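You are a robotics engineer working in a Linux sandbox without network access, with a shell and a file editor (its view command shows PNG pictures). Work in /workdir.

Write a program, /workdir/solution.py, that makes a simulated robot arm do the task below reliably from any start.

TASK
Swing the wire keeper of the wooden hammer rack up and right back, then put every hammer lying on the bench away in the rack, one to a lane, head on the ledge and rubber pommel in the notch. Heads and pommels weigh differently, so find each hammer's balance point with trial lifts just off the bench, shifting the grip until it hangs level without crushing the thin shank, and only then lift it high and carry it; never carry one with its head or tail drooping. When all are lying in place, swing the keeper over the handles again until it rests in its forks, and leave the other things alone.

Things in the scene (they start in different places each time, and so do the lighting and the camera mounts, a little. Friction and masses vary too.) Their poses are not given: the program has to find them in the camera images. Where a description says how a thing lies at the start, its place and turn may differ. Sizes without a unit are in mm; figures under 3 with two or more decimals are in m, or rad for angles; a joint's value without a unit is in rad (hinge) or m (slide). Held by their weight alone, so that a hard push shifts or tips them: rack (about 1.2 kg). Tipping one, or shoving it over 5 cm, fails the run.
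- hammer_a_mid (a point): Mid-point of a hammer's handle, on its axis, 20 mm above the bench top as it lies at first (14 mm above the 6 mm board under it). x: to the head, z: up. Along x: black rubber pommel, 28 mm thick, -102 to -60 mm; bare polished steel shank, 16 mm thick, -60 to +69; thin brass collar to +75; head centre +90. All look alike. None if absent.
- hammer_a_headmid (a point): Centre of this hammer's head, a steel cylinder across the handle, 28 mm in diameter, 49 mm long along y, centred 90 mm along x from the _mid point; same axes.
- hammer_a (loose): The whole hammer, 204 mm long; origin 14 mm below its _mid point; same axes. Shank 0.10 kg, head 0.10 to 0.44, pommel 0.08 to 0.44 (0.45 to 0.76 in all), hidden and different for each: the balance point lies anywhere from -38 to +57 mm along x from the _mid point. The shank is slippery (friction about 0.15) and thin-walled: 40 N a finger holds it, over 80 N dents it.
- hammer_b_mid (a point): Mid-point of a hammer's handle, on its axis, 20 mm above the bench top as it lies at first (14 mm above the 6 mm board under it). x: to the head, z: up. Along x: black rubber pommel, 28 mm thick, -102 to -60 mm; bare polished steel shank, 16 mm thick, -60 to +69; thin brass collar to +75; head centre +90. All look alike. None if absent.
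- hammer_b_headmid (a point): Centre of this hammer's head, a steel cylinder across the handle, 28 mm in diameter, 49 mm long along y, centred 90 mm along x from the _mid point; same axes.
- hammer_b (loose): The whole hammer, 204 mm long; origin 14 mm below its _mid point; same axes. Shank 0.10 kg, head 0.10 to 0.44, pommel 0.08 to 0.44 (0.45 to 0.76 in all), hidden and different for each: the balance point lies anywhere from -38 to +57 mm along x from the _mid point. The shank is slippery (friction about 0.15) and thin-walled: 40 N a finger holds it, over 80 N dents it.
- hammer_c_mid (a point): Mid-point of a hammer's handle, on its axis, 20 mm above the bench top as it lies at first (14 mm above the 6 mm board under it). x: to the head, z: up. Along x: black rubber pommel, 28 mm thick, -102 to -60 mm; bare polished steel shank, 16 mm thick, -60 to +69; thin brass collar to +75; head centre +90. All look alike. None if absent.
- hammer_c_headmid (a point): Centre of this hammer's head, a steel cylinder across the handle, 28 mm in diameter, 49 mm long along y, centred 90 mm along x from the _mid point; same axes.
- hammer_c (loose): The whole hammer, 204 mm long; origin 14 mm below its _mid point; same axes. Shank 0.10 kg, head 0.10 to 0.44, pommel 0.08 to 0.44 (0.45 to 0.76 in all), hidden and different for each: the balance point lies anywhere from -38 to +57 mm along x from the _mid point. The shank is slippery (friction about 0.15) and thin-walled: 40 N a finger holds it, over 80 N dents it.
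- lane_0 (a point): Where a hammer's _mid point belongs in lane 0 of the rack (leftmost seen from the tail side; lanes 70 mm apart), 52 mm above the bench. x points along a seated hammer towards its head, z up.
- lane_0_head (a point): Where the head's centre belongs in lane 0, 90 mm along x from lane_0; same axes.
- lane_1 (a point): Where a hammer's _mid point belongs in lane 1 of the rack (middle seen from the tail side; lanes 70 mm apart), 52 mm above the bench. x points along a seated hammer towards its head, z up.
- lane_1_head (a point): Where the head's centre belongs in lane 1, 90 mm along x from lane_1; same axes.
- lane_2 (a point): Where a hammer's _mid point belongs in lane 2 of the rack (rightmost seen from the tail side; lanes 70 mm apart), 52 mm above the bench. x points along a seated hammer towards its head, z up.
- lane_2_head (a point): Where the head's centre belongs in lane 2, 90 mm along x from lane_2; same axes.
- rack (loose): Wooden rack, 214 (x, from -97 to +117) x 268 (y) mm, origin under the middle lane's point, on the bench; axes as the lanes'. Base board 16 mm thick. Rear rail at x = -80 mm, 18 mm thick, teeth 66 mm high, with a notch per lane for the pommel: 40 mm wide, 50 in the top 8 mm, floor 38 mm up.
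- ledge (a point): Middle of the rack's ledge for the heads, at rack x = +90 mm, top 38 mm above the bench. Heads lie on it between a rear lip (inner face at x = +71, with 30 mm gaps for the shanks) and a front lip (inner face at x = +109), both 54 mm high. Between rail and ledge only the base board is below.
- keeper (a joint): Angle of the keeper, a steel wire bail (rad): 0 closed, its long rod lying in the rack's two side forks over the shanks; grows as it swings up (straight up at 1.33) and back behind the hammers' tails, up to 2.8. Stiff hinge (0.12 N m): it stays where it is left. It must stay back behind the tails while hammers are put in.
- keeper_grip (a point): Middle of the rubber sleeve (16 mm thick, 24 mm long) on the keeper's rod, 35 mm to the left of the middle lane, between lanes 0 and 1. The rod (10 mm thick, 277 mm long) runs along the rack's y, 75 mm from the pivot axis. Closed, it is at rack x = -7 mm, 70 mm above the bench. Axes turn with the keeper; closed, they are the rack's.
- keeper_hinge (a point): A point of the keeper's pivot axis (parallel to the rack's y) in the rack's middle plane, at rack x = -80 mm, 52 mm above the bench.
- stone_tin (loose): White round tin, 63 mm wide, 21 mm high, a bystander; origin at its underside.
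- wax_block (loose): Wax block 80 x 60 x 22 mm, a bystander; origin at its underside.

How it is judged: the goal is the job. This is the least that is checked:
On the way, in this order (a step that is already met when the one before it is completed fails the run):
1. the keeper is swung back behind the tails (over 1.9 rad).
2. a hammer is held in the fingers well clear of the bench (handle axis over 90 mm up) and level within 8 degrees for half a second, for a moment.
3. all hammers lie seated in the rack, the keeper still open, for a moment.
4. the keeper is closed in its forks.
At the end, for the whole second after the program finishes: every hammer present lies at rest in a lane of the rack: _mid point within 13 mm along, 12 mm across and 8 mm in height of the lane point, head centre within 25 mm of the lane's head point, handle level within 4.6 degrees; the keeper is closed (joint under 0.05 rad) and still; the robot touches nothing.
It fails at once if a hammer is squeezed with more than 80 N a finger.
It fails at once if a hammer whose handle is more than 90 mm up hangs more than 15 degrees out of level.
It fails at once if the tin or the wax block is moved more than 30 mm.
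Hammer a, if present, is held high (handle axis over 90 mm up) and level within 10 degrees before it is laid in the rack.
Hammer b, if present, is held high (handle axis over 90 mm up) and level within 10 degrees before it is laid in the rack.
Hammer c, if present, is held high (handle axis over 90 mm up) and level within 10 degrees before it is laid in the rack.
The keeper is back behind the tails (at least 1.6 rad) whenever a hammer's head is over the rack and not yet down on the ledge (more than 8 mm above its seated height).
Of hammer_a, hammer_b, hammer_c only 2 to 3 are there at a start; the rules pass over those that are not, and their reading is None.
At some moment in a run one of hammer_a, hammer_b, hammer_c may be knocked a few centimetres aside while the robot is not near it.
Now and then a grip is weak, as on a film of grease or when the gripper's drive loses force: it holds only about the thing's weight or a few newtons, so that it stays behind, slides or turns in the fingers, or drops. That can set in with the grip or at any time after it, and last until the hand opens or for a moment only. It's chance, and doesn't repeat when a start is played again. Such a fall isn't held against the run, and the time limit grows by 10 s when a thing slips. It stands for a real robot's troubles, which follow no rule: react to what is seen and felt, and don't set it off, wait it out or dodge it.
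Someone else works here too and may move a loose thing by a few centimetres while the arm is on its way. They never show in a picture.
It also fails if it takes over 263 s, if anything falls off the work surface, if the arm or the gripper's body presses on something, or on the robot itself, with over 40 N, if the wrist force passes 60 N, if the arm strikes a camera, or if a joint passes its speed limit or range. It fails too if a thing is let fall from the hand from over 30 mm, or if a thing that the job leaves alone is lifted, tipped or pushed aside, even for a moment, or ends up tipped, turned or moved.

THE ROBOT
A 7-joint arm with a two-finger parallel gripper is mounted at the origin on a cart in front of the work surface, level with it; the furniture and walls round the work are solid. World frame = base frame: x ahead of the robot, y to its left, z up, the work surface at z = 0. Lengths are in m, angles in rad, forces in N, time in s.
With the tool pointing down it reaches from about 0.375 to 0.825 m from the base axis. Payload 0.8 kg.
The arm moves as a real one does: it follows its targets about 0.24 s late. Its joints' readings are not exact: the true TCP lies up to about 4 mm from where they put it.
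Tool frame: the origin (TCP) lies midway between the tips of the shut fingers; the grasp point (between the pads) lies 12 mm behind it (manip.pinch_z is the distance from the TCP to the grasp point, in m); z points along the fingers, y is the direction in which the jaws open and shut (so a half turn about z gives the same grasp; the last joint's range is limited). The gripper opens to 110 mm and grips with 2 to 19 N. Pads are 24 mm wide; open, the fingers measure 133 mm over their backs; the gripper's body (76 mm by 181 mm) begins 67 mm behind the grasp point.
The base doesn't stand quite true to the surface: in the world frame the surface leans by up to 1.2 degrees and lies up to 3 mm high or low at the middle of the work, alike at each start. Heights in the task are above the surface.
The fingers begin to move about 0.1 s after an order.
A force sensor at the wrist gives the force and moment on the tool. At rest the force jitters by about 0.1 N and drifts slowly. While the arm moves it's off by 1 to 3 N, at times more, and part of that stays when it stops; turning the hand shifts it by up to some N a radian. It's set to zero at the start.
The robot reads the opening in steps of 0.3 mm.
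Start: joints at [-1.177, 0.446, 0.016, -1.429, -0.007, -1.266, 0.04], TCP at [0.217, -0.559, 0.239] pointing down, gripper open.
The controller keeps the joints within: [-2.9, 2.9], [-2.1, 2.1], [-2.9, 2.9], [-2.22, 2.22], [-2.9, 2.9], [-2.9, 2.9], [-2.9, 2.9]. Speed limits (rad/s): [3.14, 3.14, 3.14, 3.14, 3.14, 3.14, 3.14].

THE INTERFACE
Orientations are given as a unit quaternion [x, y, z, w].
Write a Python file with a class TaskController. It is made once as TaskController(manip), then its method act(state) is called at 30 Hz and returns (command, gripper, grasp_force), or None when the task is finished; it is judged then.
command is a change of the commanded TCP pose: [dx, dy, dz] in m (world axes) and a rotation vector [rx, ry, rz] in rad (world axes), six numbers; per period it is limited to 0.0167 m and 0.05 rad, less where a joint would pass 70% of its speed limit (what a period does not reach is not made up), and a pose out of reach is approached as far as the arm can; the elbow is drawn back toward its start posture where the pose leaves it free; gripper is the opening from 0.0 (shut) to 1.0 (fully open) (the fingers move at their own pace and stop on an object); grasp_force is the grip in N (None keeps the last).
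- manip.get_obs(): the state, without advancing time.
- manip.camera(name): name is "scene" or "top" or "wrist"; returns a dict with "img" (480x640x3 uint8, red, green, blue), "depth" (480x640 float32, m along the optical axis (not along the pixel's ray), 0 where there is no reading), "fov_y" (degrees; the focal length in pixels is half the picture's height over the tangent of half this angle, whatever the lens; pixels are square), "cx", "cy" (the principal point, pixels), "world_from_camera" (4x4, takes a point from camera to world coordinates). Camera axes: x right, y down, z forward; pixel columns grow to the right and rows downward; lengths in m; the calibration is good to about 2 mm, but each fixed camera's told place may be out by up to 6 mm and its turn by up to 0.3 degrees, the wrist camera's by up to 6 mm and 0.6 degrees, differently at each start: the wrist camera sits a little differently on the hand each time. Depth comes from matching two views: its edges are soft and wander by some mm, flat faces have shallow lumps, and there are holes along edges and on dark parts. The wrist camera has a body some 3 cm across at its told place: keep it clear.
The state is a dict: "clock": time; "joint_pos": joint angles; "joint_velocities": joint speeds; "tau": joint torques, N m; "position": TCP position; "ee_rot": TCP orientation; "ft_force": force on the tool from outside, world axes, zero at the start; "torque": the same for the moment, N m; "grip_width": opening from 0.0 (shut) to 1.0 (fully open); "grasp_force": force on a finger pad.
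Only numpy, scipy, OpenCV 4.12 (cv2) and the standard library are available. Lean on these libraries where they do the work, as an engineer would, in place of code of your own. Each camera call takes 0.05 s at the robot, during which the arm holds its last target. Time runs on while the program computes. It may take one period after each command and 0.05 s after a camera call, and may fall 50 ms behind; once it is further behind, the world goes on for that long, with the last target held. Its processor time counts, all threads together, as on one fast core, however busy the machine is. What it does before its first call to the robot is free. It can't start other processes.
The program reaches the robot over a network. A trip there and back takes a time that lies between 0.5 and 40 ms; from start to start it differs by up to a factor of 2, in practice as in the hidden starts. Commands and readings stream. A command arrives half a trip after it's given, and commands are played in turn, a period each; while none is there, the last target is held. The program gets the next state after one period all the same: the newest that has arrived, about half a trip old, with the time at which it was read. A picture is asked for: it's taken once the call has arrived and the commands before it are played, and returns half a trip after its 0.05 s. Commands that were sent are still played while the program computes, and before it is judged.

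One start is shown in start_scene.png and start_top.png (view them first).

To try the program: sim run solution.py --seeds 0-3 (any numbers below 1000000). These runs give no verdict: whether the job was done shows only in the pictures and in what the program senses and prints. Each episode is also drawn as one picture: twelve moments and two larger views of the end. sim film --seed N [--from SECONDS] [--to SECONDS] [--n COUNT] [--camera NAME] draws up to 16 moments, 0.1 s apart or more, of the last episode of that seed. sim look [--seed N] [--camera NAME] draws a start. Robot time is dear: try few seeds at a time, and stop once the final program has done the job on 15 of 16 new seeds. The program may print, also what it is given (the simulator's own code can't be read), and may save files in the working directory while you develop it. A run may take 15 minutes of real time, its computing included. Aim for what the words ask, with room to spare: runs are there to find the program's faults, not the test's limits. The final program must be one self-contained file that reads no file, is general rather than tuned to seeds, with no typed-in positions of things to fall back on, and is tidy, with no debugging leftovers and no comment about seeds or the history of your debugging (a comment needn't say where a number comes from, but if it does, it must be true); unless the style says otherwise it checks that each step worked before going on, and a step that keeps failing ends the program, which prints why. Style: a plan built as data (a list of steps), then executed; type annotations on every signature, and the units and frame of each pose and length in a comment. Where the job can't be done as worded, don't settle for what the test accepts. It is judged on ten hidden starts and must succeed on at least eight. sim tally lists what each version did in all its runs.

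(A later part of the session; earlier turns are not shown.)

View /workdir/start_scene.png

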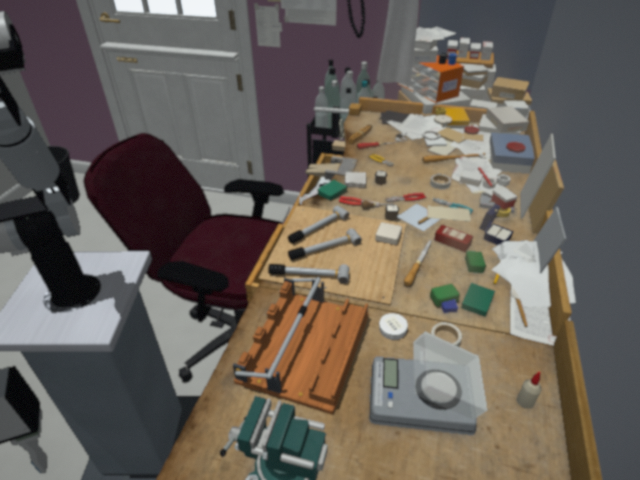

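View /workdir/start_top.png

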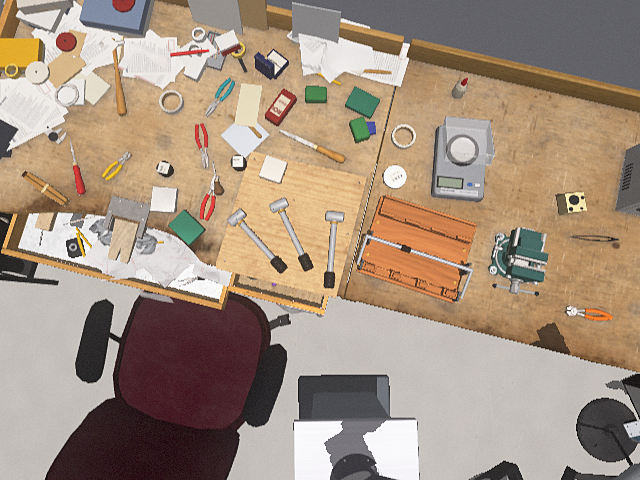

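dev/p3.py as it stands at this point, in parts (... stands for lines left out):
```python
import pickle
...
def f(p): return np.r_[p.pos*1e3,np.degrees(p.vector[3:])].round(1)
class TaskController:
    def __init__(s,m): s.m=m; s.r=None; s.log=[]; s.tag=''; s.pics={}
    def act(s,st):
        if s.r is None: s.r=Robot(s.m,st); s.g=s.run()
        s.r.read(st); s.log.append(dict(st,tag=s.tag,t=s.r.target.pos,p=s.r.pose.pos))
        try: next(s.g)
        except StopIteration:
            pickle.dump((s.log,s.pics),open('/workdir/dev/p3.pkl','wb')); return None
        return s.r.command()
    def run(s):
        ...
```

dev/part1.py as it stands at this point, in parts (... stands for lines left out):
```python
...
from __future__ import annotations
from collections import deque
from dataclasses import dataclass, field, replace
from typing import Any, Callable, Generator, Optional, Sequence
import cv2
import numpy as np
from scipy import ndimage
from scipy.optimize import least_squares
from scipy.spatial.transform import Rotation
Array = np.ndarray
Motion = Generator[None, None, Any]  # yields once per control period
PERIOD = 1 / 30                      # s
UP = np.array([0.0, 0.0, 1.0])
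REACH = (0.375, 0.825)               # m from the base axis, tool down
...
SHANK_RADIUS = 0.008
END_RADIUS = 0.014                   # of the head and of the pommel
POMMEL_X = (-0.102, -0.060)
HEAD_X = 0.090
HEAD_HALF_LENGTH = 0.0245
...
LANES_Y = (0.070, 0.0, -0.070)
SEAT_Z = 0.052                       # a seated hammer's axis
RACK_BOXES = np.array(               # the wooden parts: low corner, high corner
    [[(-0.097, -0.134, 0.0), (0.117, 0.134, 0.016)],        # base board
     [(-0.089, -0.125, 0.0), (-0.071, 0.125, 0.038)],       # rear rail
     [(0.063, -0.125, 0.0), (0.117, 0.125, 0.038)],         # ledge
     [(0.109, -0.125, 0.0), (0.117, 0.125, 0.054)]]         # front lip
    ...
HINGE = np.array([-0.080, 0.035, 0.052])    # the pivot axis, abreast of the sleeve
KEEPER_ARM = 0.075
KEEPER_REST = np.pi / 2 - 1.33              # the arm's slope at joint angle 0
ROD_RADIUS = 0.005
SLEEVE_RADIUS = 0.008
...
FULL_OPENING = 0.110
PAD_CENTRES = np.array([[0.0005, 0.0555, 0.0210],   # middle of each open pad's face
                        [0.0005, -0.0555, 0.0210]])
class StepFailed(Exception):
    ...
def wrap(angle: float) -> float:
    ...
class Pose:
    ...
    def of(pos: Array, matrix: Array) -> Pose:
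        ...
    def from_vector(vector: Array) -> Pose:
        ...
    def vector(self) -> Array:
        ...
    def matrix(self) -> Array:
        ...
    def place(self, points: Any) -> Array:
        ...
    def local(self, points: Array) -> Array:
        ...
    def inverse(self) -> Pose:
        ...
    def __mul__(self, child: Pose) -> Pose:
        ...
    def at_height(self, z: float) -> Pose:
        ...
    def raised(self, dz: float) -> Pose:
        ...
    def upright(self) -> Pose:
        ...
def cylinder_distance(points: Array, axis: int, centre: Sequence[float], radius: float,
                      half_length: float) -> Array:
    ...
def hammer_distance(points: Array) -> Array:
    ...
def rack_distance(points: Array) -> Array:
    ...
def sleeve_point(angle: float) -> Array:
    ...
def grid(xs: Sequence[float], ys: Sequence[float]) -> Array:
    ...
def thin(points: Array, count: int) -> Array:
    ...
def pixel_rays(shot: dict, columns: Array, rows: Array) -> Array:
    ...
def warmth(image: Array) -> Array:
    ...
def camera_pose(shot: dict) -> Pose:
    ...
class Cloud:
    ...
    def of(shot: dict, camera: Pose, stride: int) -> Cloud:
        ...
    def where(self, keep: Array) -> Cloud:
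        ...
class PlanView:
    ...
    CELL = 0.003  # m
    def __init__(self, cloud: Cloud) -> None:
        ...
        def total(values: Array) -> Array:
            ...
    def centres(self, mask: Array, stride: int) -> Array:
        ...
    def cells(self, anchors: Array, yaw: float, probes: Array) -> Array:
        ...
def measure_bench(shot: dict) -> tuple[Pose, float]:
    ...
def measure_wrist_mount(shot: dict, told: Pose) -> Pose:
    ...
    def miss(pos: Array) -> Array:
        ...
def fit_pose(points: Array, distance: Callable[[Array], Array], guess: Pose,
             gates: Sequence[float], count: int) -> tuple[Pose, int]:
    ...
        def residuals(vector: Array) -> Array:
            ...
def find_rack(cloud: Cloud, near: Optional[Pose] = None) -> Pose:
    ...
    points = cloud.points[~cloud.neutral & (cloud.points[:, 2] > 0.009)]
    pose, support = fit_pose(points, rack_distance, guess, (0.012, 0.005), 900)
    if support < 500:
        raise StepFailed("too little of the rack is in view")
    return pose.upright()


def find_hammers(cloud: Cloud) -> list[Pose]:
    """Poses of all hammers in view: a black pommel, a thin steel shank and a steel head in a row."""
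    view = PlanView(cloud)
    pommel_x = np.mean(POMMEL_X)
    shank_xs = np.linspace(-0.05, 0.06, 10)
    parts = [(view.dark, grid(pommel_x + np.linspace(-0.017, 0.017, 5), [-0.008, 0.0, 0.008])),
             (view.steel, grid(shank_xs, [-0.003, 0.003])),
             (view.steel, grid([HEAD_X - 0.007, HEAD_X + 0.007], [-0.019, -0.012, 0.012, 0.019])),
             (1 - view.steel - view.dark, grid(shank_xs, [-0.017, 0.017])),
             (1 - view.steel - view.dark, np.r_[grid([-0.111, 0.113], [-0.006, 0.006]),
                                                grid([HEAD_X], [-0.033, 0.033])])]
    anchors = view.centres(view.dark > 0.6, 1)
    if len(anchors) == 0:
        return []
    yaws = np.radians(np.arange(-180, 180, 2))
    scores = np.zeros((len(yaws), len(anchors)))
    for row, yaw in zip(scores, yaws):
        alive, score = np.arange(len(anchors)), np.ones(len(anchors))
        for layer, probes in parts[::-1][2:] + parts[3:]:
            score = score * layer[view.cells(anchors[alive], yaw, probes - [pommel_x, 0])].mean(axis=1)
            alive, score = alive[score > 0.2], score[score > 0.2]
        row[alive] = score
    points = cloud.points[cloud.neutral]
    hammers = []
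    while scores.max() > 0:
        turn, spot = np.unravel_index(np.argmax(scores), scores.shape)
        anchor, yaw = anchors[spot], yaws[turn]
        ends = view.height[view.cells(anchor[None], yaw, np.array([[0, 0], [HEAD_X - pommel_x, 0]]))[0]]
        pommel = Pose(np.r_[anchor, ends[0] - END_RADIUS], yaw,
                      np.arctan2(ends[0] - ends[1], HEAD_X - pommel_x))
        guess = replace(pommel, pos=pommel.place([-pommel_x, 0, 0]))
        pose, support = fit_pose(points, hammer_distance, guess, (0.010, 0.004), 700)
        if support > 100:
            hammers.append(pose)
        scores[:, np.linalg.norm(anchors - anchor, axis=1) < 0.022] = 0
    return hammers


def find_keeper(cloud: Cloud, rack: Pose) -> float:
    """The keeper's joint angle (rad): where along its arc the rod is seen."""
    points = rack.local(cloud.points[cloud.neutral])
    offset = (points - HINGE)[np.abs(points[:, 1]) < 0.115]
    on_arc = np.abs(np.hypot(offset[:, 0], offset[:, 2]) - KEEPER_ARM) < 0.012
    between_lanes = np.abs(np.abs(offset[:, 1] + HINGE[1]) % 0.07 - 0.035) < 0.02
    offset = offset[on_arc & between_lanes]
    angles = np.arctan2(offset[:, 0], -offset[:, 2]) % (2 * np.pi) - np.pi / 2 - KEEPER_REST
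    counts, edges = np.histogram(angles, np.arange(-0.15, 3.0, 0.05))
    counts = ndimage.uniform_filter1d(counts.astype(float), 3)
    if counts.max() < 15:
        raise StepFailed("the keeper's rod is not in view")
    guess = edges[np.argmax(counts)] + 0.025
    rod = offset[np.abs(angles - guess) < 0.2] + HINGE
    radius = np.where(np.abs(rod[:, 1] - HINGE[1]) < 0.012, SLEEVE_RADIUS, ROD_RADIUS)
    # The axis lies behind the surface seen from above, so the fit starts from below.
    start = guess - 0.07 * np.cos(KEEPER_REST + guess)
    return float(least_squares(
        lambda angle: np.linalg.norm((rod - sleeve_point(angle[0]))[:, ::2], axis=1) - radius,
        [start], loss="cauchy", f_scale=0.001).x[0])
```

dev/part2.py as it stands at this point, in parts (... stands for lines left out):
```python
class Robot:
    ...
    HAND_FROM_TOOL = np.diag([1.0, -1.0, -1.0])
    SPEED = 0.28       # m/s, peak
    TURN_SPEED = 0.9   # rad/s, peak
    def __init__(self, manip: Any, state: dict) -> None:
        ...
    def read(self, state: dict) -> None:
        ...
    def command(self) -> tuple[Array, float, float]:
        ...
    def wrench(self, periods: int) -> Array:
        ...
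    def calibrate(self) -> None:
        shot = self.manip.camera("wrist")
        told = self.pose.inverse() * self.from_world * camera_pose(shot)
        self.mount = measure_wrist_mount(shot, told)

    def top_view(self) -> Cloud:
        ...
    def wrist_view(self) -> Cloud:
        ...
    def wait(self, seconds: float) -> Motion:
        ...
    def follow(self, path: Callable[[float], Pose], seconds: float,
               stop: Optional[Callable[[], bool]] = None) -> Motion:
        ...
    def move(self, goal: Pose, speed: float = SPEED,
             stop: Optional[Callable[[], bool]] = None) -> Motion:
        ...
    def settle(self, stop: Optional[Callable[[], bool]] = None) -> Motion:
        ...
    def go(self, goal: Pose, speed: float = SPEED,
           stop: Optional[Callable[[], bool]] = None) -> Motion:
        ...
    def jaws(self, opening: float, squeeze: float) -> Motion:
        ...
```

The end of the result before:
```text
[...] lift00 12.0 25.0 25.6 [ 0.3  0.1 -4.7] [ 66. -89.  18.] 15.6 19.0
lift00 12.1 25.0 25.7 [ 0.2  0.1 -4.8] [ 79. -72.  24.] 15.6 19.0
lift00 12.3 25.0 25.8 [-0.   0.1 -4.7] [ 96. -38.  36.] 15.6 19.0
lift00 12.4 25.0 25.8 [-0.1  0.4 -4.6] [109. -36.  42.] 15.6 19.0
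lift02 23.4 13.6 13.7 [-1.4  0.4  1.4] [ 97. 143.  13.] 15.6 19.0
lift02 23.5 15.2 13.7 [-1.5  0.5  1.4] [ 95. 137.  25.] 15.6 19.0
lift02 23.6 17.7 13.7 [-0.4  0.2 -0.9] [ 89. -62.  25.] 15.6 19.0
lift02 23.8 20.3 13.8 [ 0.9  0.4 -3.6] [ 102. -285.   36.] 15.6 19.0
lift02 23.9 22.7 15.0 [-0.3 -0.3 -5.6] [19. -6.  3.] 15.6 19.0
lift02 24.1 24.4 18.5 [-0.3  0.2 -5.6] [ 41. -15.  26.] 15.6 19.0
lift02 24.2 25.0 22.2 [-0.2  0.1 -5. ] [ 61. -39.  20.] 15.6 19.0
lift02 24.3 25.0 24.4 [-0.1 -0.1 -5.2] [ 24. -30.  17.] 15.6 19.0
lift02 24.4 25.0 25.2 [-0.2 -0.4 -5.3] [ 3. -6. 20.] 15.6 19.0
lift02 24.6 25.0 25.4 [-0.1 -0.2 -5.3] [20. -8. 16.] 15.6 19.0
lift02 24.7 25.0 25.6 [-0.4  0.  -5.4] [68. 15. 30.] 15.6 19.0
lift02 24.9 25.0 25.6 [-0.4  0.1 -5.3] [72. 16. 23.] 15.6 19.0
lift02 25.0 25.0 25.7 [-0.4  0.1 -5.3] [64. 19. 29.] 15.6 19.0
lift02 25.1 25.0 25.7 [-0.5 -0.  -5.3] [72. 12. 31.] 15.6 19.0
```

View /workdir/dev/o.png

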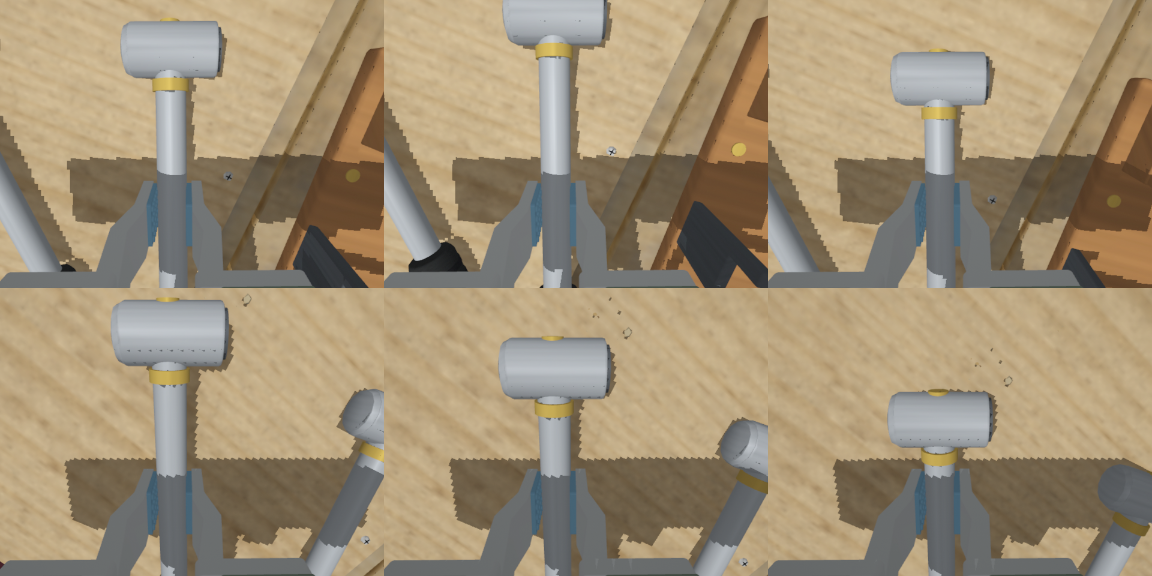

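```bash
cd /workdir; python3 - <<'E'
import pickle,numpy as np
from scipy.spatial.transform import Rotation as R
log,_=pickle.load(open('dev/p3.pkl','rb'))
X=[];Y=[]
for tag in sorted({l['tag'] for l in log if l['tag'][:3] in('lif','low')}):
    L=[l for l in log if l['tag']==tag]
    F=np.array([l['ft_force']@R.from_quat(l['ee_rot']).as_matrix() for l in L]);T=np.array([l['torque']@R.from_quat(l['ee_rot']).as_matrix() for l in L])
    k=np.ones(5)/5;a=np.convolve(F[:,1],k,'valid');b=np.convolve(T[:,0],k,'valid');print(tag,a.std().round(2),np.polyfit(b,a,1)[0]**-1,np.polyfit(a,b,1)[0])
E
python3 - <<'E'
s=open('/workdir/dev/part1.py').read()
s=s.replace('''def find_keeper(''','''def track_hammer(cloud: Cloud, guess: Pose, pivot_x: float) -> Optional[Pose]:
    """A hammer close to a guessed pose, perhaps sunk or tipped about pivot_x (m, hammer frame)."""
    points = cloud.points[cloud.neutral]
    points = points[np.linalg.norm(guess.local(points) * [0.3, 1, 0.5], axis=1) < 0.05]
    if len(points) < 100:
        return None
    sample = thin(points, 400)
    pivot = np.array([pivot_x, 0.0, 0.0])
    starts = [guess * Pose(pivot - sunk * UP, 0.0, pitch) * Pose(-pivot)
              for sunk in (0.0, 0.005, 0.010) for pitch in np.radians(np.arange(-28, 29, 4))]
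    start = min(starts, key=lambda pose: np.minimum(
        np.abs(hammer_distance(pose.local(sample))), 0.004).sum())
    pose, _ = fit_pose(points, hammer_distance, start, (0.008, 0.003), 600)
    local = pose.local(points)
    on_it = local[np.abs(hammer_distance(local)) < 0.002]
    on_ends = np.sum((on_it[:, 0] < POMMEL_X[1] + 0.002) | (on_it[:, 0] > HEAD_X - END_RADIUS))
    around = np.sum(hammer_distance(local) < 0.012)
    return pose if len(on_it) > max(300, 0.6 * around) and on_ends > 30 else None


def find_sleeve(cloud: Cloud, expected: Pose) -> Optional[Array]:
    """Middle (m) of the keeper's sleeve, if it is seen close to its expected pose (rack's axes)."""
    def distance(points: Array) -> Array:
        return np.minimum(cylinder_distance(points, 1, (0, 0, 0), SLEEVE_RADIUS, 0.012),
                          cylinder_distance(points, 1, (0, 0, 0), ROD_RADIUS, 0.05))

    pose, _ = fit_pose(cloud.points[cloud.neutral], distance, expected, (0.007, 0.003), 500)
    rubber = np.abs(distance(pose.local(cloud.points[cloud.dark]))) < 0.003
    close = np.linalg.norm(pose.pos - expected.pos) < 0.007
    return pose.pos if close and rubber.sum() > 60 else None


def seated_lane(hammer: Pose, rack: Pose) -> Optional[int]:
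    """The lane in which a hammer lies properly, if any."""
    mid, head, pommel = rack.local(hammer.place([[0, 0, 0], [HEAD_X, 0, 0], [-0.08, 0, 0]]))
    for lane, y in enumerate(LANES_Y):
        if (abs(mid[0]) < 0.009 and abs(mid[1] - y) < 0.010 and abs(head[0] - HEAD_X) < 0.009
                and max(abs(head[2] - SEAT_Z), abs(pommel[2] - SEAT_Z)) < 0.006):
            return lane
    return None


def find_keeper(''')
open('/workdir/dev/part1.py','w').write(s)
E
cat > dev/part3.py <<'E'


# ---------------------------------------------------------------- the balance point

class Balance:
    """What the trial lifts have shown of one hammer: a belief over weight and balance point."""
    POINTS, WEIGHTS = np.meshgrid(np.linspace(-0.040, 0.059, 100),   # m, hammer frame
                                  np.linspace(4.3, 7.6, 34))         # N

    def __init__(self) -> None:
        self.cost = np.zeros_like(self.POINTS)  # negative log-likelihood

    @property
    def point(self) -> float:
        """The best guess of the balance point (m, hammer frame)."""
        return float(np.average(self.POINTS, weights=np.exp(self.cost.min() - self.cost)))

    def weigh_in(self, *misfits: Array) -> None:
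        """Add a trial's misfits (in standard deviations); older trials count less and less."""
        self.cost = 0.6 * self.cost + sum(3 * np.log1p(misfit ** 2 / 5) for misfit in misfits)

    def hung_level(self, grip_x: float, load: float, moment: float) -> None:
        """It hung free from grip_x (m) with a load (N) and a head-down moment (N m)."""
        self.cost *= 0.5
        self.weigh_in((self.WEIGHTS - load) / 0.4, (self.POINTS - grip_x - moment / load) / 0.0015)

    def drooped(self, grip_x: float, load: float, moment: float, head_down: bool) -> None:
        """One end stayed on the bench: the moments about that end must cancel."""
        end_x, side = (HEAD_X, 1) if head_down else (POMMEL_X[0], -1)
        self.weigh_in((load * (grip_x - end_x) + moment - self.WEIGHTS * (self.POINTS - end_x)) / 0.05,
                      np.maximum(load - self.WEIGHTS, 0) / 0.4,
                      np.maximum(0.004 - side * (self.POINTS - grip_x), 0) / 0.002)


# ---------------------------------------------------------------- the job

LOOK_Z = 0.25            # m, TCP height for a view of the whole rack or of a hammer
CARRY_Z = 0.118          # m, height of a carried hammer's axis
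TRIAL_LIFT = 0.010       # m
MAX_TRIALS = 7
SHANK_DEPTH = 0.010      # m, a gripped shank's axis above the fingertips
SHANK_OPENING = 0.031    # m
SHANK_SQUEEZE = 19.0     # N, all the gripper has; the shank dents at 80
LIP_CLEAR_X = 0.049      # m, hammer frame: gripped further forward, the fingers meet the rear lip
SENSOR_Z = 0.185         # m, hand frame: the point that the wrist's moments are taken about
SLEEVE_DEPTH = 0.015     # m, the gripped sleeve's axis above the fingertips
SLEEVE_OPENING = 0.040   # m
SLEEVE_SQUEEZE = 6.0     # N, light, so that the sleeve can turn between the pads
KEEPER_BACK = 2.65       # rad
BUMP = 10.0              # N, an unforeseen force that stops a move


@dataclass(frozen=True)
class Step:
    """One entry of the plan: its actions are tried in order until a survey shows it achieved."""
    name: str
    actions: Sequence[Callable[[], Motion]]
    achieved: Callable[[], bool]
    tries: int = 4


@dataclass
class Work:
    """The hammer being worked on."""
    pose: Pose                          # as last seen lying
    balance: Balance = field(default_factory=Balance)
    held: Optional[Pose] = None         # hand frame, while it is in the fingers
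    grip_x: float = 0.0                 # m, hammer frame
    last_at: Optional[Array] = None     # m, where it last was, lying or carried


class Job:
    """The plan, its actions, and what is known of the scene."""

    def __init__(self, robot: Robot) -> None:
        self.robot = robot
        self.home = robot.pose.upright()    # out of the top camera's way
        self.rack = Pose(np.zeros(3))
        self.keeper = 0.0                   # rad
        self.count = 0                      # hammers in the scene
        self.seated: set[int] = set()       # lanes that are filled
        self.loose: list[Pose] = []         # hammers still to be put away
        self.work: Optional[Work] = None

    def plan(self) -> list[Step]:
        put_away = (self.approach, self.find_balance, self.lift_high, self.carry, self.lay_down)
        return [
            Step("swing the keeper back", (self.open_keeper,), lambda: self.keeper > KEEPER_BACK - 0.25),
            *(Step(f"put hammer {n} away", put_away, lambda n=n: len(self.seated) >= n, tries=5)
              for n in range(1, self.count + 1)),
            Step("put away any hammer found since", put_away, lambda: not self.loose),
            Step("close the keeper", (self.close_keeper,), lambda: self.keeper < 0.03)]

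    def run(self) -> Motion:
        try:
            yield from self.first_look()
            for step in self.plan():
                yield from self.execute(step)
            print(f"done: {len(self.seated)} hammers in the rack, keeper closed")
        except StepFailed as failure:
            print(f"giving up: {failure}")

    def execute(self, step: Step) -> Motion:
        reason = ""
        for _ in range(step.tries):
            if step.achieved():
                return
            reason = "the survey afterwards did not show it done"
            try:
                for action in step.actions:
                    yield from action()
            except StepFailed as failure:
                reason = str(failure)
                yield from self.let_go()
            yield from self.survey()
            print(f"{self.robot.clock:.0f} s, {step.name}: {'ok' if step.achieved() else reason}")
        if not step.achieved():
            raise StepFailed(f"could not {step.name} in {step.tries} tries ({reason})")

    # ------------------------------------------------------------ looking

    def first_look(self) -> Motion:
        yield from self.robot.wait(0.2)
        self.robot.calibrate()
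        cloud = self.robot.top_view()
        self.rack = find_rack(cloud)
        self.count = min(len(find_hammers(cloud)), len(LANES_Y))
        if self.count == 0:
            raise StepFailed("no hammer is in view")
        yield from self.survey()

    def survey(self) -> Motion:
        """From above the rack, find the rack, the keeper and every hammer anew."""
        robot = self.robot
        yield from robot.move(robot.target.at_height(max(robot.target.pos[2], 0.13)))
        robot.opening = FULL_OPENING
        for tries_left in (2, 1, 0):
            above = (self.rack * Pose(np.array([-0.01, -0.01, 0.0]))).at_height(LOOK_Z)
            yield from robot.go(above)
            try:
                cloud = robot.wrist_view()
                self.rack = find_rack(cloud, self.rack)
                self.keeper = find_keeper(cloud, self.rack)
                if np.linalg.norm((self.rack.pos - above.pos)[:2]) < 0.035 or not tries_left:
                    break
            except StepFailed:
                if not tries_left:
                    raise
                yield from robot.go(self.home)
                self.rack = find_rack(robot.top_view())
        close = find_hammers(cloud)
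        lanes = [seated_lane(hammer, self.rack) for hammer in close]
        self.seated = {lane for lane in lanes if lane is not None}
        self.loose = [hammer for hammer, lane in zip(close, lanes) if lane is None]
        self.add_from_top_view(close)
        if len(self.seated) + len(self.loose) < self.count:
            yield from robot.go(self.home)
            self.add_from_top_view(close + self.loose)

    def add_from_top_view(self, known: list[Pose]) -> None:
        """Count as loose the hammers that the top camera sees besides the known ones."""
        self.loose += [hammer for hammer in find_hammers(self.robot.top_view())
                       if all(np.linalg.norm(hammer.pos - other.pos) > 0.025 for other in known)]

    def bump_guard(self, limit: float = BUMP) -> Callable[[], bool]:
        """A test of whether the force on the hand has since changed by more than a limit (N)."""
        rest = self.robot.wrench(6)[:3]
        return lambda: bool(np.linalg.norm(self.robot.wrench(2)[:3] - rest) > limit)

    def let_go(self) -> Motion:
        """After a failure: set down whatever is held, straight below, and open the fingers."""
        robot, work = self.robot, self.work
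        if work is not None and work.held is not None:
            work.last_at = robot.pose.pos
            floor = robot.pose.upright().at_height(0.020 - SHANK_DEPTH)
            if not self.dropped():
                guard = self.bump_guard()
                yield from robot.go(floor, 0.06, lambda: guard() or self.dropped())
            work.held = None
        robot.target = replace(robot.target, pos=robot.pose.pos)
        yield from robot.settle()
        yield from robot.jaws(max(robot.opening, SHANK_OPENING), SHANK_SQUEEZE)

    # ------------------------------------------------------------ the keeper

    def open_keeper(self) -> Motion:
        yield from self.swing_keeper(KEEPER_BACK)

    def close_keeper(self) -> Motion:
        yield from self.swing_keeper(0.0)

    def grip_sleeve(self) -> Motion:
        """Take the keeper's sleeve from above, the jaws across the rod."""
        robot = self.robot
        over = np.array([max(sleeve_point(self.keeper)[0], -0.07), 0.02, 0.19])
        yield from robot.go(self.rack * Pose(over, np.pi / 2))
        cloud = robot.wrist_view()
        self.rack = find_rack(cloud, self.rack)
        self.keeper = find_keeper(cloud, self.rack)
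        robot.opening = SLEEVE_OPENING
        expected = self.rack * Pose(sleeve_point(self.keeper))
        yield from robot.go(Pose(expected.pos + 0.025 * UP, self.rack.yaw + np.pi / 2))
        sleeve = find_sleeve(robot.wrist_view(), expected)
        if sleeve is None:
            raise StepFailed("the keeper's sleeve is not where it was")
        grasp = replace(robot.target, pos=sleeve - SLEEVE_DEPTH * UP)
        if (yield from robot.go(grasp, 0.06, self.bump_guard())):
            raise StepFailed("the fingers met something on the way to the sleeve")
        yield from robot.wait(0.2)
        rest = robot.wrench(8)[:3]
        yield from robot.jaws(0.0, SLEEVE_SQUEEZE)
        if abs(robot.width - 2 * SLEEVE_RADIUS) > 0.004:
            raise StepFailed("the fingers did not close on the sleeve")
        return rest

    def swing_keeper(self, goal: float) -> Motion:
        """Lead the sleeve along its arc to a joint angle (rad), giving way to radial force."""
        robot = self.robot
        rest = yield from self.grip_sleeve()
        start, grasp, axes = self.keeper, robot.target, self.rack.matrix
        give = np.zeros(3)  # m, how far the hand has yielded from the arc

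        def on_arc(share: float) -> Pose:
            nonlocal give
            point = sleeve_point(start + share * (goal - start))
            radial = axes @ (point - HINGE) / KEEPER_ARM
            push = (robot.wrench(3)[:3] - rest) @ radial
            give = give + radial * 0.0006 * PERIOD * (push - np.clip(push, -1.0, 1.0))
            return replace(grasp, pos=grasp.pos + axes @ (point - sleeve_point(start)) + give)

        def stuck_or_lost() -> bool:
            return np.linalg.norm(robot.wrench(2)[:3] - rest) > 15.0 or robot.width < SLEEVE_RADIUS

        if (yield from robot.follow(on_arc, 1.0 + 2.0 * abs(goal - start), stuck_or_lost)):
            raise StepFailed("the keeper stuck or left the fingers")
        yield from robot.settle()
        if goal == 0.0:  # press on until the forks push back
            down = axes @ (sleeve_point(-0.12) - sleeve_point(0.0))
            yield from robot.go(replace(robot.target, pos=robot.target.pos + down), 0.01,
                                lambda: robot.wrench(3)[2] - rest[2] > 6.0)
        robot.target = replace(robot.target, pos=robot.pose.pos)
        yield from robot.jaws(SLEEVE_OPENING, SLEEVE_SQUEEZE)
        yield from robot.move(robot.target.raised(0.04))

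    # ------------------------------------------------------------ the hammers

    def choose_hammer(self) -> Work:
        """The hammer that was left unfinished, or else the one with most room around its shank."""
        if not self.loose:
            raise StepFailed("no loose hammer is in view")
        if self.work is not None and self.work.last_at is not None:
            pose = min(self.loose, key=lambda hammer: np.linalg.norm(hammer.pos - self.work.last_at))
            return Work(pose, self.work.balance)

        def room(hammer: Pose) -> float:
            shank = hammer.place(np.outer(np.linspace(-0.05, 0.07, 13), [1, 0, 0]))
            return min((hammer_distance(other.local(shank)).min()
                        for other in self.loose if other is not hammer), default=1.0)

        return Work(max(self.loose, key=room))

    def grasp_pose(self, grip_x: float) -> Pose:
        """The hand's pose for gripping the lying hammer's shank at grip_x (m, hammer frame)."""
        hammer = self.work.pose
        pitch = hammer.pitch if abs(hammer.pitch) > np.radians(2.5) else 0.0
        axis = Pose(hammer.place([grip_x, 0, 0]), hammer.yaw, pitch)
        return axis * Pose(-SHANK_DEPTH * UP)

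    def next_grip(self) -> float:
        """Where to grip next (m, hammer frame): the balance point, short of the lip if that will do."""
        point = self.work.balance.point
        return min(point, max(LIP_CLEAR_X, point - 0.007))

    def relocate(self) -> None:
        """Update the lying hammer's pose from close by."""
        work = self.work
        pose = track_hammer(self.robot.wrist_view(), work.pose, 0.0)
        if pose is None:
            raise StepFailed("the hammer is not where it was")
        work.pose, work.last_at = pose, pose.pos

    def approach(self) -> Motion:
        """Find a loose hammer with the wrist camera and bring the open fingers just above it."""
        robot = self.robot
        if self.keeper < 2.0:
            yield from self.open_keeper()
            yield from self.survey()
        work = self.work = self.choose_hammer()
        for tries_left in (2, 1, 0):
            robot.opening = FULL_OPENING
            yield from robot.go(work.pose.upright().raised(LOOK_Z - 0.04))
            seen = find_hammers(robot.wrist_view())
            seen = [hammer for hammer in seen if seated_lane(hammer, self.rack) is None
                    and np.linalg.norm(hammer.pos - work.pose.pos) < 0.1]
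            if not seen:
                raise StepFailed("the hammer is not in the wrist camera's view")
            work.pose = min(seen, key=lambda hammer: np.linalg.norm(hammer.pos - work.pose.pos))
            robot.opening = SHANK_OPENING
            yield from robot.go(self.grasp_pose(self.next_grip()).raised(0.04))
            try:
                return self.relocate()
            except StepFailed:
                if not tries_left:
                    raise
                yield from robot.move(robot.target.raised(0.08))

    def dropped(self) -> bool:
        return self.robot.width < SHANK_RADIUS

    def look_in_hand(self) -> Cloud:
        """Update the held hammer's pose in the hand; returns the view it was measured in."""
        robot, work = self.robot, self.work
        if self.dropped():
            raise StepFailed("the hammer slipped out of the fingers")
        cloud = robot.wrist_view()
        pose = track_hammer(cloud, robot.pose * work.held, work.grip_x)
        if pose is None:
            raise StepFailed("the hammer is not where it was in the fingers")
        work.held = robot.pose.inverse() * pose
        return cloud

    def trial_lift(self, grip_x: float) -> Motion:
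        """Grip at grip_x (m, hammer frame) and lift a little; returns True if it is fit to carry."""
        robot, work = self.robot, self.work
        grasp = self.grasp_pose(grip_x)
        guard = self.bump_guard()
        if (np.linalg.norm((grasp.pos - robot.target.pos)[:2]) > 0.003
                and robot.target.pos[2] > grasp.pos[2] + 0.02):
            yield from robot.go(grasp.at_height(robot.target.pos[2]))
        if (yield from robot.go(grasp, 0.06, guard)):
            raise StepFailed("the fingers met something on the way to the shank")
        yield from robot.wait(0.3)
        rest = robot.wrench(12)
        lying = robot.pose.inverse() * work.pose
        yield from robot.jaws(0.0, SHANK_SQUEEZE)
        if abs(robot.width - 2 * SHANK_RADIUS) > 0.004:
            raise StepFailed("the fingers did not close on the shank")
        work.held, work.grip_x = lying, grip_x
        yield from robot.go(grasp.raised(TRIAL_LIFT), 0.025)
        yield from robot.wait(0.4)
        self.look_in_hand()

        force, moment = np.split(robot.wrench(12) - rest, 2)
        load = -force[2]
        droop = work.held.pitch - lying.pitch
        sunk = (lying.place([grip_x, 0, 0]) - work.held.place([grip_x, 0, 0]))[2]
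        level = abs(droop) < np.radians(1.5)
        if level:  # hanging free, it pulls straight down: that beats the sensor's sideways reading
            force = -load * robot.from_world.matrix[:, 2]
        lever = robot.pose.matrix @ ((SHANK_DEPTH - SENSOR_Z) * UP)
        moment = (moment - np.cross(lever, force)) @ robot.pose.matrix[:, 1]
        work.grip_x = grip_x = float(work.held.local(SHANK_DEPTH * UP)[0])
        print(f"   trial at {grip_x * 1e3:+.0f} mm: droop {np.degrees(droop):+.1f} deg, "
              f"load {load:.1f} N, moment {moment:+.3f} N m")
        if sunk > 0.003 or load < 1.0:  # a weak grip tells nothing about the balance
            return False
        if not level:
            work.balance.drooped(grip_x, load, moment, droop > 0)
            return False
        work.balance.hung_level(grip_x, load, moment)
        return abs(self.next_grip() - grip_x) < 0.0035

    def find_balance(self) -> Motion:
        """Shift the grip from one trial lift to the next until the hammer hangs level."""
        robot, work = self.robot, self.work
        for _ in range(MAX_TRIALS):
            if (yield from self.trial_lift(self.next_grip())):
                return
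            yield from robot.go(robot.target.raised(-TRIAL_LIFT), 0.03)
            work.held = None
            yield from robot.jaws(SHANK_OPENING, SHANK_SQUEEZE)
            self.relocate()
        raise StepFailed(f"the hammer did not hang level in {MAX_TRIALS} trial lifts")

    def hand_for(self, hammer: Pose) -> Pose:
        """The hand's pose that puts the held hammer's handle at a pose, leaving its roll alone."""
        return hammer * replace(self.work.held, roll=0.0).inverse()

    def move_hammer(self, goal: Pose, speed: float) -> Motion:
        """Bring the held hammer to a pose and look at it there; returns that view."""
        yield from self.robot.go(self.hand_for(goal), speed, self.dropped)
        cloud = self.look_in_hand()
        if abs((self.robot.pose * self.work.held).pitch) > np.radians(4):
            raise StepFailed("the hammer turned in the fingers")
        return cloud

    def lift_high(self) -> Motion:
        hammer = self.robot.pose * self.work.held
        if abs(hammer.pitch) > np.radians(4):  # picked up aslant: level it at its upper end's height
            upper = hammer.place([[POMMEL_X[0], 0, 0], [HEAD_X, 0, 0]])[:, 2].max()
            yield from self.move_hammer(hammer.upright().at_height(upper), 0.06)
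        yield from self.move_hammer(hammer.upright().at_height(0.06 if hammer.pos[2] < 0.05 else CARRY_Z), 0.1)
        yield from self.move_hammer(hammer.upright().at_height(CARRY_Z), 0.1)

    def seat(self) -> Pose:
        """Where the held hammer belongs: the first free lane, set back if the fingers need room."""
        lane = min(set(range(len(LANES_Y))) - self.seated)
        back = np.clip(self.work.grip_x - (LIP_CLEAR_X - 0.002), 0.0, 0.002)
        return self.rack * Pose(np.array([-back, LANES_Y[lane], SEAT_Z]))

    def carry(self) -> Motion:
        """Carry the hammer over its lane, following the rack if it has been moved."""
        for _ in range(3):
            aim = self.seat()
            cloud = yield from self.move_hammer(aim.at_height(CARRY_Z), 0.2)
            self.rack = find_rack(cloud, self.rack)
            if np.linalg.norm(self.seat().pos - aim.pos) < 0.008:
                return
        raise StepFailed("the rack does not stay in one place")

    def lay_down(self) -> Motion:
        """Line the hammer up just above the teeth, lower it until the rack bears it, and let go."""
        robot, work = self.robot, self.work
        for _ in range(3):
            cloud = yield from self.move_hammer(self.seat().raised(0.036), 0.1)
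            self.rack = find_rack(cloud, self.rack)
            miss = (self.seat().pos - (robot.pose * work.held).pos) * [1, 1, 0]
            if np.linalg.norm(miss) < 0.004:
                break
        else:
            raise StepFailed("the hammer could not be lined up with its lane")
        goal = self.hand_for(self.seat())
        goal = replace(goal, pos=goal.pos + (robot.target.pos - robot.pose.pos))
        hanging = robot.wrench(6)[2]

        def borne() -> bool:
            return robot.wrench(2)[2] - hanging > 4.0 or self.dropped()

        if not (yield from robot.move(goal.raised(0.003), 0.04, borne)):
            yield from robot.go(goal.raised(-0.003), 0.01, borne)
        robot.target = robot.target.at_height(robot.pose.pos[2] - 0.001)
        yield from robot.settle()
        above_seat = (robot.pose * work.held).pos[2] - self.seat().pos[2]
        allowed = 0.005 if work.grip_x < LIP_CLEAR_X else 0.014  # else the fingers rest on the lip
        if above_seat > allowed and not self.dropped():
            raise StepFailed("the hammer caught on the rack")
        yield from robot.jaws(SHANK_OPENING, SHANK_SQUEEZE)
        self.work = None
        yield from robot.move(robot.target.raised(0.04))


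class TaskController:
    """Runs the job, one control period per call of `act`."""

    def __init__(self, manip: Any) -> None:
        self.manip = manip
        self.robot: Optional[Robot] = None
        self.motion: Optional[Motion] = None

    def act(self, state: dict) -> Optional[tuple[Array, float, float]]:
        if self.robot is None:
            self.robot = Robot(self.manip, state)
            self.motion = Job(self.robot).run()
        self.robot.read(state)
        try:
            next(self.motion)
        except StopIteration:
            return None
        return self.robot.command()
E
cat > dev/hooks.py <<'E'


# ---- development logging
import pickle as _pk, os as _os, sys as _sys
np.set_printoptions(precision=3,suppress=True,linewidth=200)
def _f(p): return None if p is None else np.r_[p.pos*1e3,np.degrees(p.vector[3:])].round(1).tolist()
_LOG=[];_PICS=[];_EV=[];_S={}
def _ev(*a): _EV.append(f"{_S['c'].robot.clock:6.1f} "+' '.join(map(str,a)))
_print=print
def print(*a): _print(*a); _ev('PRINT',*a)
def _wrapf(name,fmt):
    g=globals()[name]
    def w(*a,**k):
        r=g(*a,**k); _ev(name,_sys._getframe(1).f_code.co_name,'pic',len(_PICS)-1,fmt(r,a)); return r
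    globals()[name]=w
_wrapf('find_rack',lambda r,a:_f(r)); _wrapf('find_hammers',lambda r,a:[_f(x) for x in r]); _wrapf('find_keeper',lambda r,a:round(r,3))
_wrapf('track_hammer',lambda r,a:(_f(r),'hand',None if r is None else _f(_S['c'].robot.pose.inverse()*r)))
_wrapf('find_sleeve',lambda r,a:None if r is None else (a[1].local(r)*1e3).round(1))
_wrapf('measure_wrist_mount',lambda r,a:((r.pos-a[1].pos)*1e3).round(1))
class _M:
    def __init__(s,m): s.m=m
    def camera(s,n):
        c=s.m.camera(n); r=_S['c'].robot
        _PICS.append(dict(c,name=n,**({} if r is None else dict(pose=r.pose.vector,width=r.width,bench=r.bench.vector,top=r.top_offset,mount=None if r.mount is None else r.mount.vector)))); return c
_TC=TaskController
class TaskController(_TC):
    def __init__(s,m): _S['c']=s; super().__init__(_M(m))
    def act(s,st):
        try: out=super().act(st)
        except Exception:
            import traceback; _print(traceback.format_exc()); out=None
        g=s.motion;names=[]
        while g is not None and getattr(g,'gi_frame',None): names.append(g.gi_code.co_name); g=g.gi_yieldfrom
        r=s.robot; _LOG.append(dict(t=r.clock,tag='/'.join(names[2:]),tgt=r.target.vector,p=r.pose.vector,w=r.wrenches[-1],width=r.width,gf=st['grasp_force'],q=st['joint_pos']))
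        if out is None:
            k=f"{abs(_PICS[0]['world_from_camera'][0,3])*1e6:.0f}"; _print('log',k)
            _pk.dump((_LOG,_PICS),open(f'/workdir/dev/logs/{k}.pkl','wb')); open(f'/workdir/dev/logs/{k}.txt','w').write('\n'.join(_EV)+'\n')
        return out
E
mkdir -p dev/logs; cat > dev/mk.sh <<'E'
cd /workdir; cat solution.py dev/hooks.py > dev/dbg.py
E
cat dev/part1.py dev/part2.py dev/part3.py > solution.py; sh dev/mk.sh; time sim run dev/dbg.py --seeds 0; cat dev/logs/*.txt
```

```text
lift00 0.64 -0.1831085787783994 -0.1820522220023209
lift01 0.16 -0.13348652826472998 -0.1051994288799959
lift02 0.23 -0.12552604863289377 -0.11305203465281678
lift10 0.88 -0.19885380454960544 -0.19772242149490468
lift11 0.32 -0.1383148824497473 -0.1332299629466104
lift12 0.25 -0.18428675272747047 -0.16490469046791303
lower00 0.43 -0.19166816097846293 -0.1882560458762441
lower01 0.13 -0.17057816232421524 -0.12048311748483792
lower02 0.24 -0.08709286840850414 -0.0435725430580081
lower10 0.24 -0.21505866997742226 -0.17569582340424464
lower11 0.23 -0.18666211555707463 -0.1723629952775862
lower12 0.23 -0.1856246451687502 -0.16613414425718398
seed 0: stopped at 107.81 s: the program stopped with an error, or used up its computing time (107.81 s, 2.83 s of it while the program computed)
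  peaks (forces smoothed over 0.04 s; joint_speed as a share of its limit): {'wrist_N': 14.46, 'joint_speed': 0.26}; upsets: ['hammer_a knocked at 57.4 s']
  printed:
    Traceback (most recent call last):
      File "/workdir/dev/dbg.py", line 1049, in act
        _pk.dump((_LOG,_PICS),open(f'/workdir/dev/logs/{k}.pkl','wb')); open(f'/workdir/dev/logs/{k}.txt','w').write('\n'.join(_EV)+'\n')
        ~~~~~~~~^^^^^^^^^^^^^^^^^^^^^^^^^^^^^^^^^^^^^^^^^^^^^^^^^^^^^^
    OSError: [Errno 27] File too large
    25 s, swing the keeper back: ok
       trial at +9 mm: droop -5.1 deg, load 4.9 N, moment -0.098 N m
       trial at -22 mm: droop -0.9 deg, load 6.3 N, moment -0.050 N m
       trial at -30 mm: droop -0.2 deg, load 6.3 N, moment +0.002 N m
    59 s, put hammer 1 away: ok
       trial at +9 mm: droop +6.8 deg, load 3.9 N, moment +0.103 N m
       trial at +47 mm: droop +0.2 deg, load 6.4 N, moment +0.038 N m
    86 s, put hammer 2 away: ok
    107 s, close the keeper: ok
    done: 2 hammers in the rack, keeper closed
    log 484658
seed 0 drawn, picture: /workdir/pics/film_10_0.png
1 run

real	6m50.699s
user	0m0.053s
sys	0m0.087s
cat: 'dev/logs/*.txt': No such file or directory
```

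View /workdir/pics/film_10_0.png

```bash
cd /workdir; ls -la dev/logs; python3 - <<'E'
import pickle,numpy as np
f=open('dev/logs/484658.pkl','rb')
try: pickle.load(f)
except Exception as e: print(e)
s=open('dev/hooks.py').read()
s=s.replace("import pickle as _pk,","import time as _tm, pickle as _pk,")
s=s.replace("c=s.m.camera(n); r=","t0=_tm.time(); c=s.m.camera(n); _S['camt']=_S.get('camt',0)+_tm.time()-t0; r=")
s=s.replace("_LOG.append(dict(t=r.clock,","_LOG.append(dict(wall=_tm.time(),t=r.clock,")
s=s.replace("""_pk.dump((_LOG,_PICS),open(f'/workdir/dev/logs/{k}.pkl','wb')); open(f'/workdir/dev/logs/{k}.txt','w').write('\\n'.join(_EV)+'\\n')""",
"""_print('wall',round(_tm.time()-_LOG[0]['wall']),'cam',round(_S['camt']),'pics',len(_PICS)); _os.makedirs(f'/workdir/dev/logs/{k}',exist_ok=True)
            open(f'/workdir/dev/logs/{k}/ev.txt','w').write('\\n'.join(_EV)+'\\n'); _pk.dump(_LOG,open(f'/workdir/dev/logs/{k}/log.pkl','wb'))
            for i,p in enumerate(_PICS): _pk.dump(p,open(f'/workdir/dev/logs/{k}/{i}.pkl','wb'))""")
open('dev/hooks.py','w').write(s)
E
rm dev/logs/*; df -h /workdir | tail -1; sh dev/mk.sh; time sim run dev/dbg.py --seeds 1-3
```

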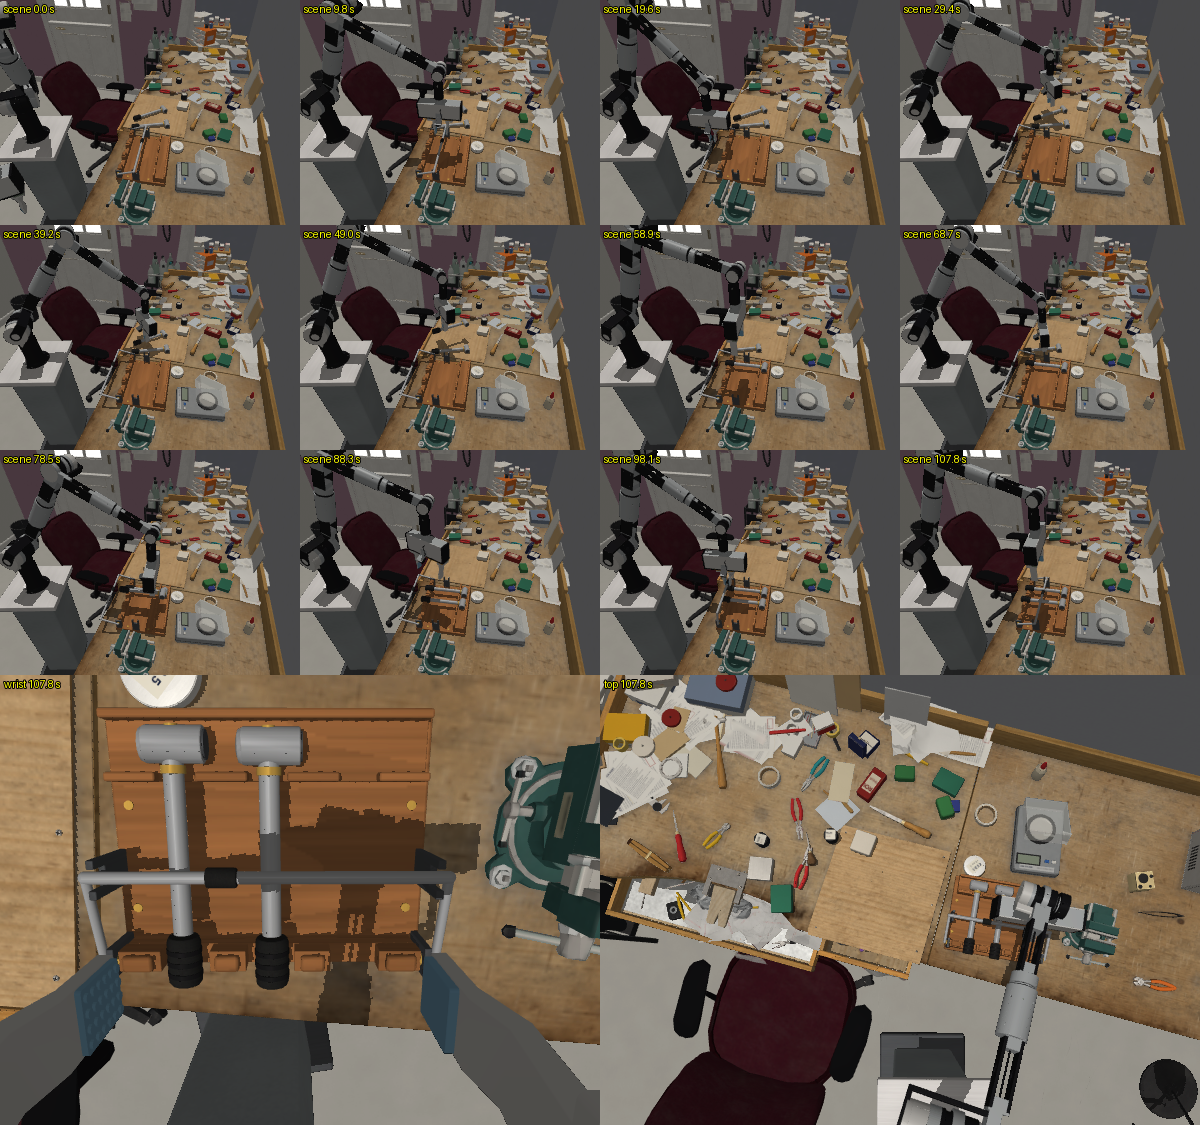

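```text
total 65544
drwxr-xr-x 2 agent agent     4096 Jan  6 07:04 .
drwxr-xr-x 3 agent agent     4096 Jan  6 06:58 ..
-rw-r--r-- 1 agent agent 67108864 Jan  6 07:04 484658.pkl
pickle data was truncated
/dev/vda        252G  2.0G   80G   3% /
seed 1: stopped at 263.01 s: out of time (263.01 s, 4.33 s of it while the program computed)
  peaks (forces smoothed over 0.04 s; joint_speed as a share of its limit): {'wrist_N': 16.81, 'joint_speed': 0.26}; upsets: ['hammer_b knocked at 38.7 s']
  printed:
    21 s, swing the keeper back: the keeper stuck or left the fingers
    40 s, swing the keeper back: ok
       trial at +5 mm: droop +6.3 deg, load 3.8 N, moment +0.133 N m
       trial at +44 mm: droop +0.4 deg, load 6.6 N, moment +0.046 N m
       trial at +44 mm: droop +0.1 deg, load 6.7 N, moment +0.050 N m
       trial at +45 mm: droop +0.4 deg, load 6.7 N, moment +0.045 N m
       trial at +45 mm: droop +0.1 deg, load 6.5 N, moment +0.039 N m
       trial at +44 mm: droop +0.2 deg, load 6.6 N, moment +0.052 N m
       trial at +44 mm: droop +0.2 deg, load 6.7 N, moment +0.048 N m
    86 s, put hammer 1 away: the hammer did not hang level in 7 trial lifts
       trial at +45 mm: droop +0.3 deg, load 6.6 N, moment +0.042 N m
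       trial at +44 mm: droop +0.2 deg, load 6.7 N, moment +0.048 N m
       trial at +44 mm: droop +0.1 deg, load 6.8 N, moment +0.049 N m
       trial at +44 mm: droop +0.1 deg, load 6.7 N, moment +0.051 N m
       trial at +44 mm: droop +0.2 deg, load 6.6 N, moment +0.052 N m
       trial at +45 mm: droop +0.2 deg, load 6.4 N, moment +0.045 N m
       trial at +45 mm: droop +0.3 deg, load 6.7 N, moment +0.048 N m
    132 s, put hammer 1 away: the hammer did not hang level in 7 trial lifts
       trial at +44 mm: droop +0.3 deg, load 6.8 N, moment +0.053 N m
       trial at +44 mm: droop +0.2 deg, load 6.4 N, moment +0.040 N m
       trial at +45 mm: droop +0.4 deg, load 6.5 N, moment +0.041 N m
       trial at +44 mm: droop +0.3 deg, load 6.6 N, moment +0.049 N m
       trial at +45 mm: droop +0.2 deg, load 6.6 N, moment +0.042 N m
       trial at +45 mm: droop +0.1 deg, load 6.6 N, moment +0.047 N m
       trial at +44 mm: droop +0.0 deg, load 6.4 N, moment +0.045 N m
    177 s, put hammer 1 away: the hammer did not hang level in 7 trial lifts
       trial at +45 mm: droop +0.3 deg, load 6.8 N, moment +0.048 N m
       trial at +44 mm: droop +0.2 deg, load 6.8 N, moment +0.055 N m
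       trial at +45 mm: droop +0.3 deg, load 6.6 N, moment +0.041 N m
       trial at +45 mm: droop +0.3 deg, load 6.6 N, moment +0.040 N m
       trial at +44 mm: droop +0.2 deg, load 6.6 N, moment +0.047 N m
       trial at +44 mm: droop +0.1 deg, load 6.5 N, moment +0.050 N m
       trial at +45 mm: droop +0.3 deg, load 6.6 N, moment +0.045 N m
    222 s, put hammer 1 away: the hammer did not hang level in 7 trial lifts
       trial at +44 mm: droop +0.3 deg, load 6.7 N, moment +0.049 N m
       trial at +44 mm: droop +0.2 deg, load 6.6 N, moment +0.048 N m
       trial at +44 mm: droop +0.3 deg, load 6.6 N, moment +0.040 N m
       trial at +44 mm: droop +0.2 deg, load 6.8 N, moment +0.048 N m
       trial at +45 mm: droop +0.4 deg, load 6.4 N, moment +0.048 N m
       trial at +45 mm: droop +0.1 deg, load 6.4 N, moment +0.042 N m
       trial at +44 mm: droop +0.4 deg, load 6.7 N, moment +0.051 N m
seed 2: ran (130.15 s, 5.05 s of it while the program computed)
  peaks (forces smoothed over 0.04 s; joint_speed as a share of its limit): {'wrist_N': 18.62, 'joint_speed': 0.27}; upsets: ['hammer_b was moved 19 mm at 29.4 s', 'hammer_c knocked at 56.0 s']
  printed:
    25 s, swing the keeper back: ok
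       trial at +9 mm: droop +6.7 deg, load 6.7 N, moment +0.088 N m
       trial at +26 mm: droop -0.2 deg, load 6.7 N, moment -0.010 N m
    57 s, put hammer 1 away: ok
       trial at +9 mm: droop -5.1 deg, load 4.8 N, moment -0.121 N m
    76 s, put hammer 2 away: the hammer slipped out of the fingers
       trial at -25 mm: droop -0.5 deg, load 6.1 N, moment -0.029 N m
       trial at -29 mm: droop -0.0 deg, load 5.7 N, moment -0.003 N m
    106 s, put hammer 2 away: ok
    128 s, close the keeper: ok
    done: 2 hammers in the rack, keeper closed
    log 470945
    wall 503 cam 181 pics 45
seed 3: ran (154.42 s, 6.06 s of it while the program computed)
  peaks (forces smoothed over 0.04 s; joint_speed as a share of its limit): {'wrist_N': 12.39, 'joint_speed': 0.28}; upsets: ['hammer_a was moved 25 mm at 9.6 s', 'hammer_c knocked at 48.7 s']
  printed:
    25 s, swing the keeper back: ok
       trial at +9 mm: droop +7.0 deg, load 4.6 N, moment +0.103 N m
       trial at +41 mm: droop +0.1 deg, load 6.0 N, moment +0.023 N m
    51 s, put hammer 1 away: the hammer slipped out of the fingers
       trial at +44 mm: droop +0.1 deg, load 6.5 N, moment +0.009 N m
    79 s, put hammer 1 away: ok
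    92 s, put hammer 2 away: the fingers did not close on the shank
    105 s, put hammer 2 away: the fingers did not close on the shank
    122 s, put hammer 2 away: the fingers did not close on the shank
    139 s, put hammer 2 away: the fingers did not close on the shank
    152 s, put hammer 2 away: the fingers did not close on the shank
    giving up: could not put hammer 2 away in 5 tries (the fingers did not close on the shank)
    log 486145
    wall 538 cam 196 pics 52
seed 1 drawn, picture: /workdir/pics/film_13_1.png
seed 2 drawn, picture: /workdir/pics/film_13_2.png
seed 3 drawn, picture: /workdir/pics/film_13_3.png
3 run

real	14m41.587s
user	0m0.068s
sys	0m0.013s
```

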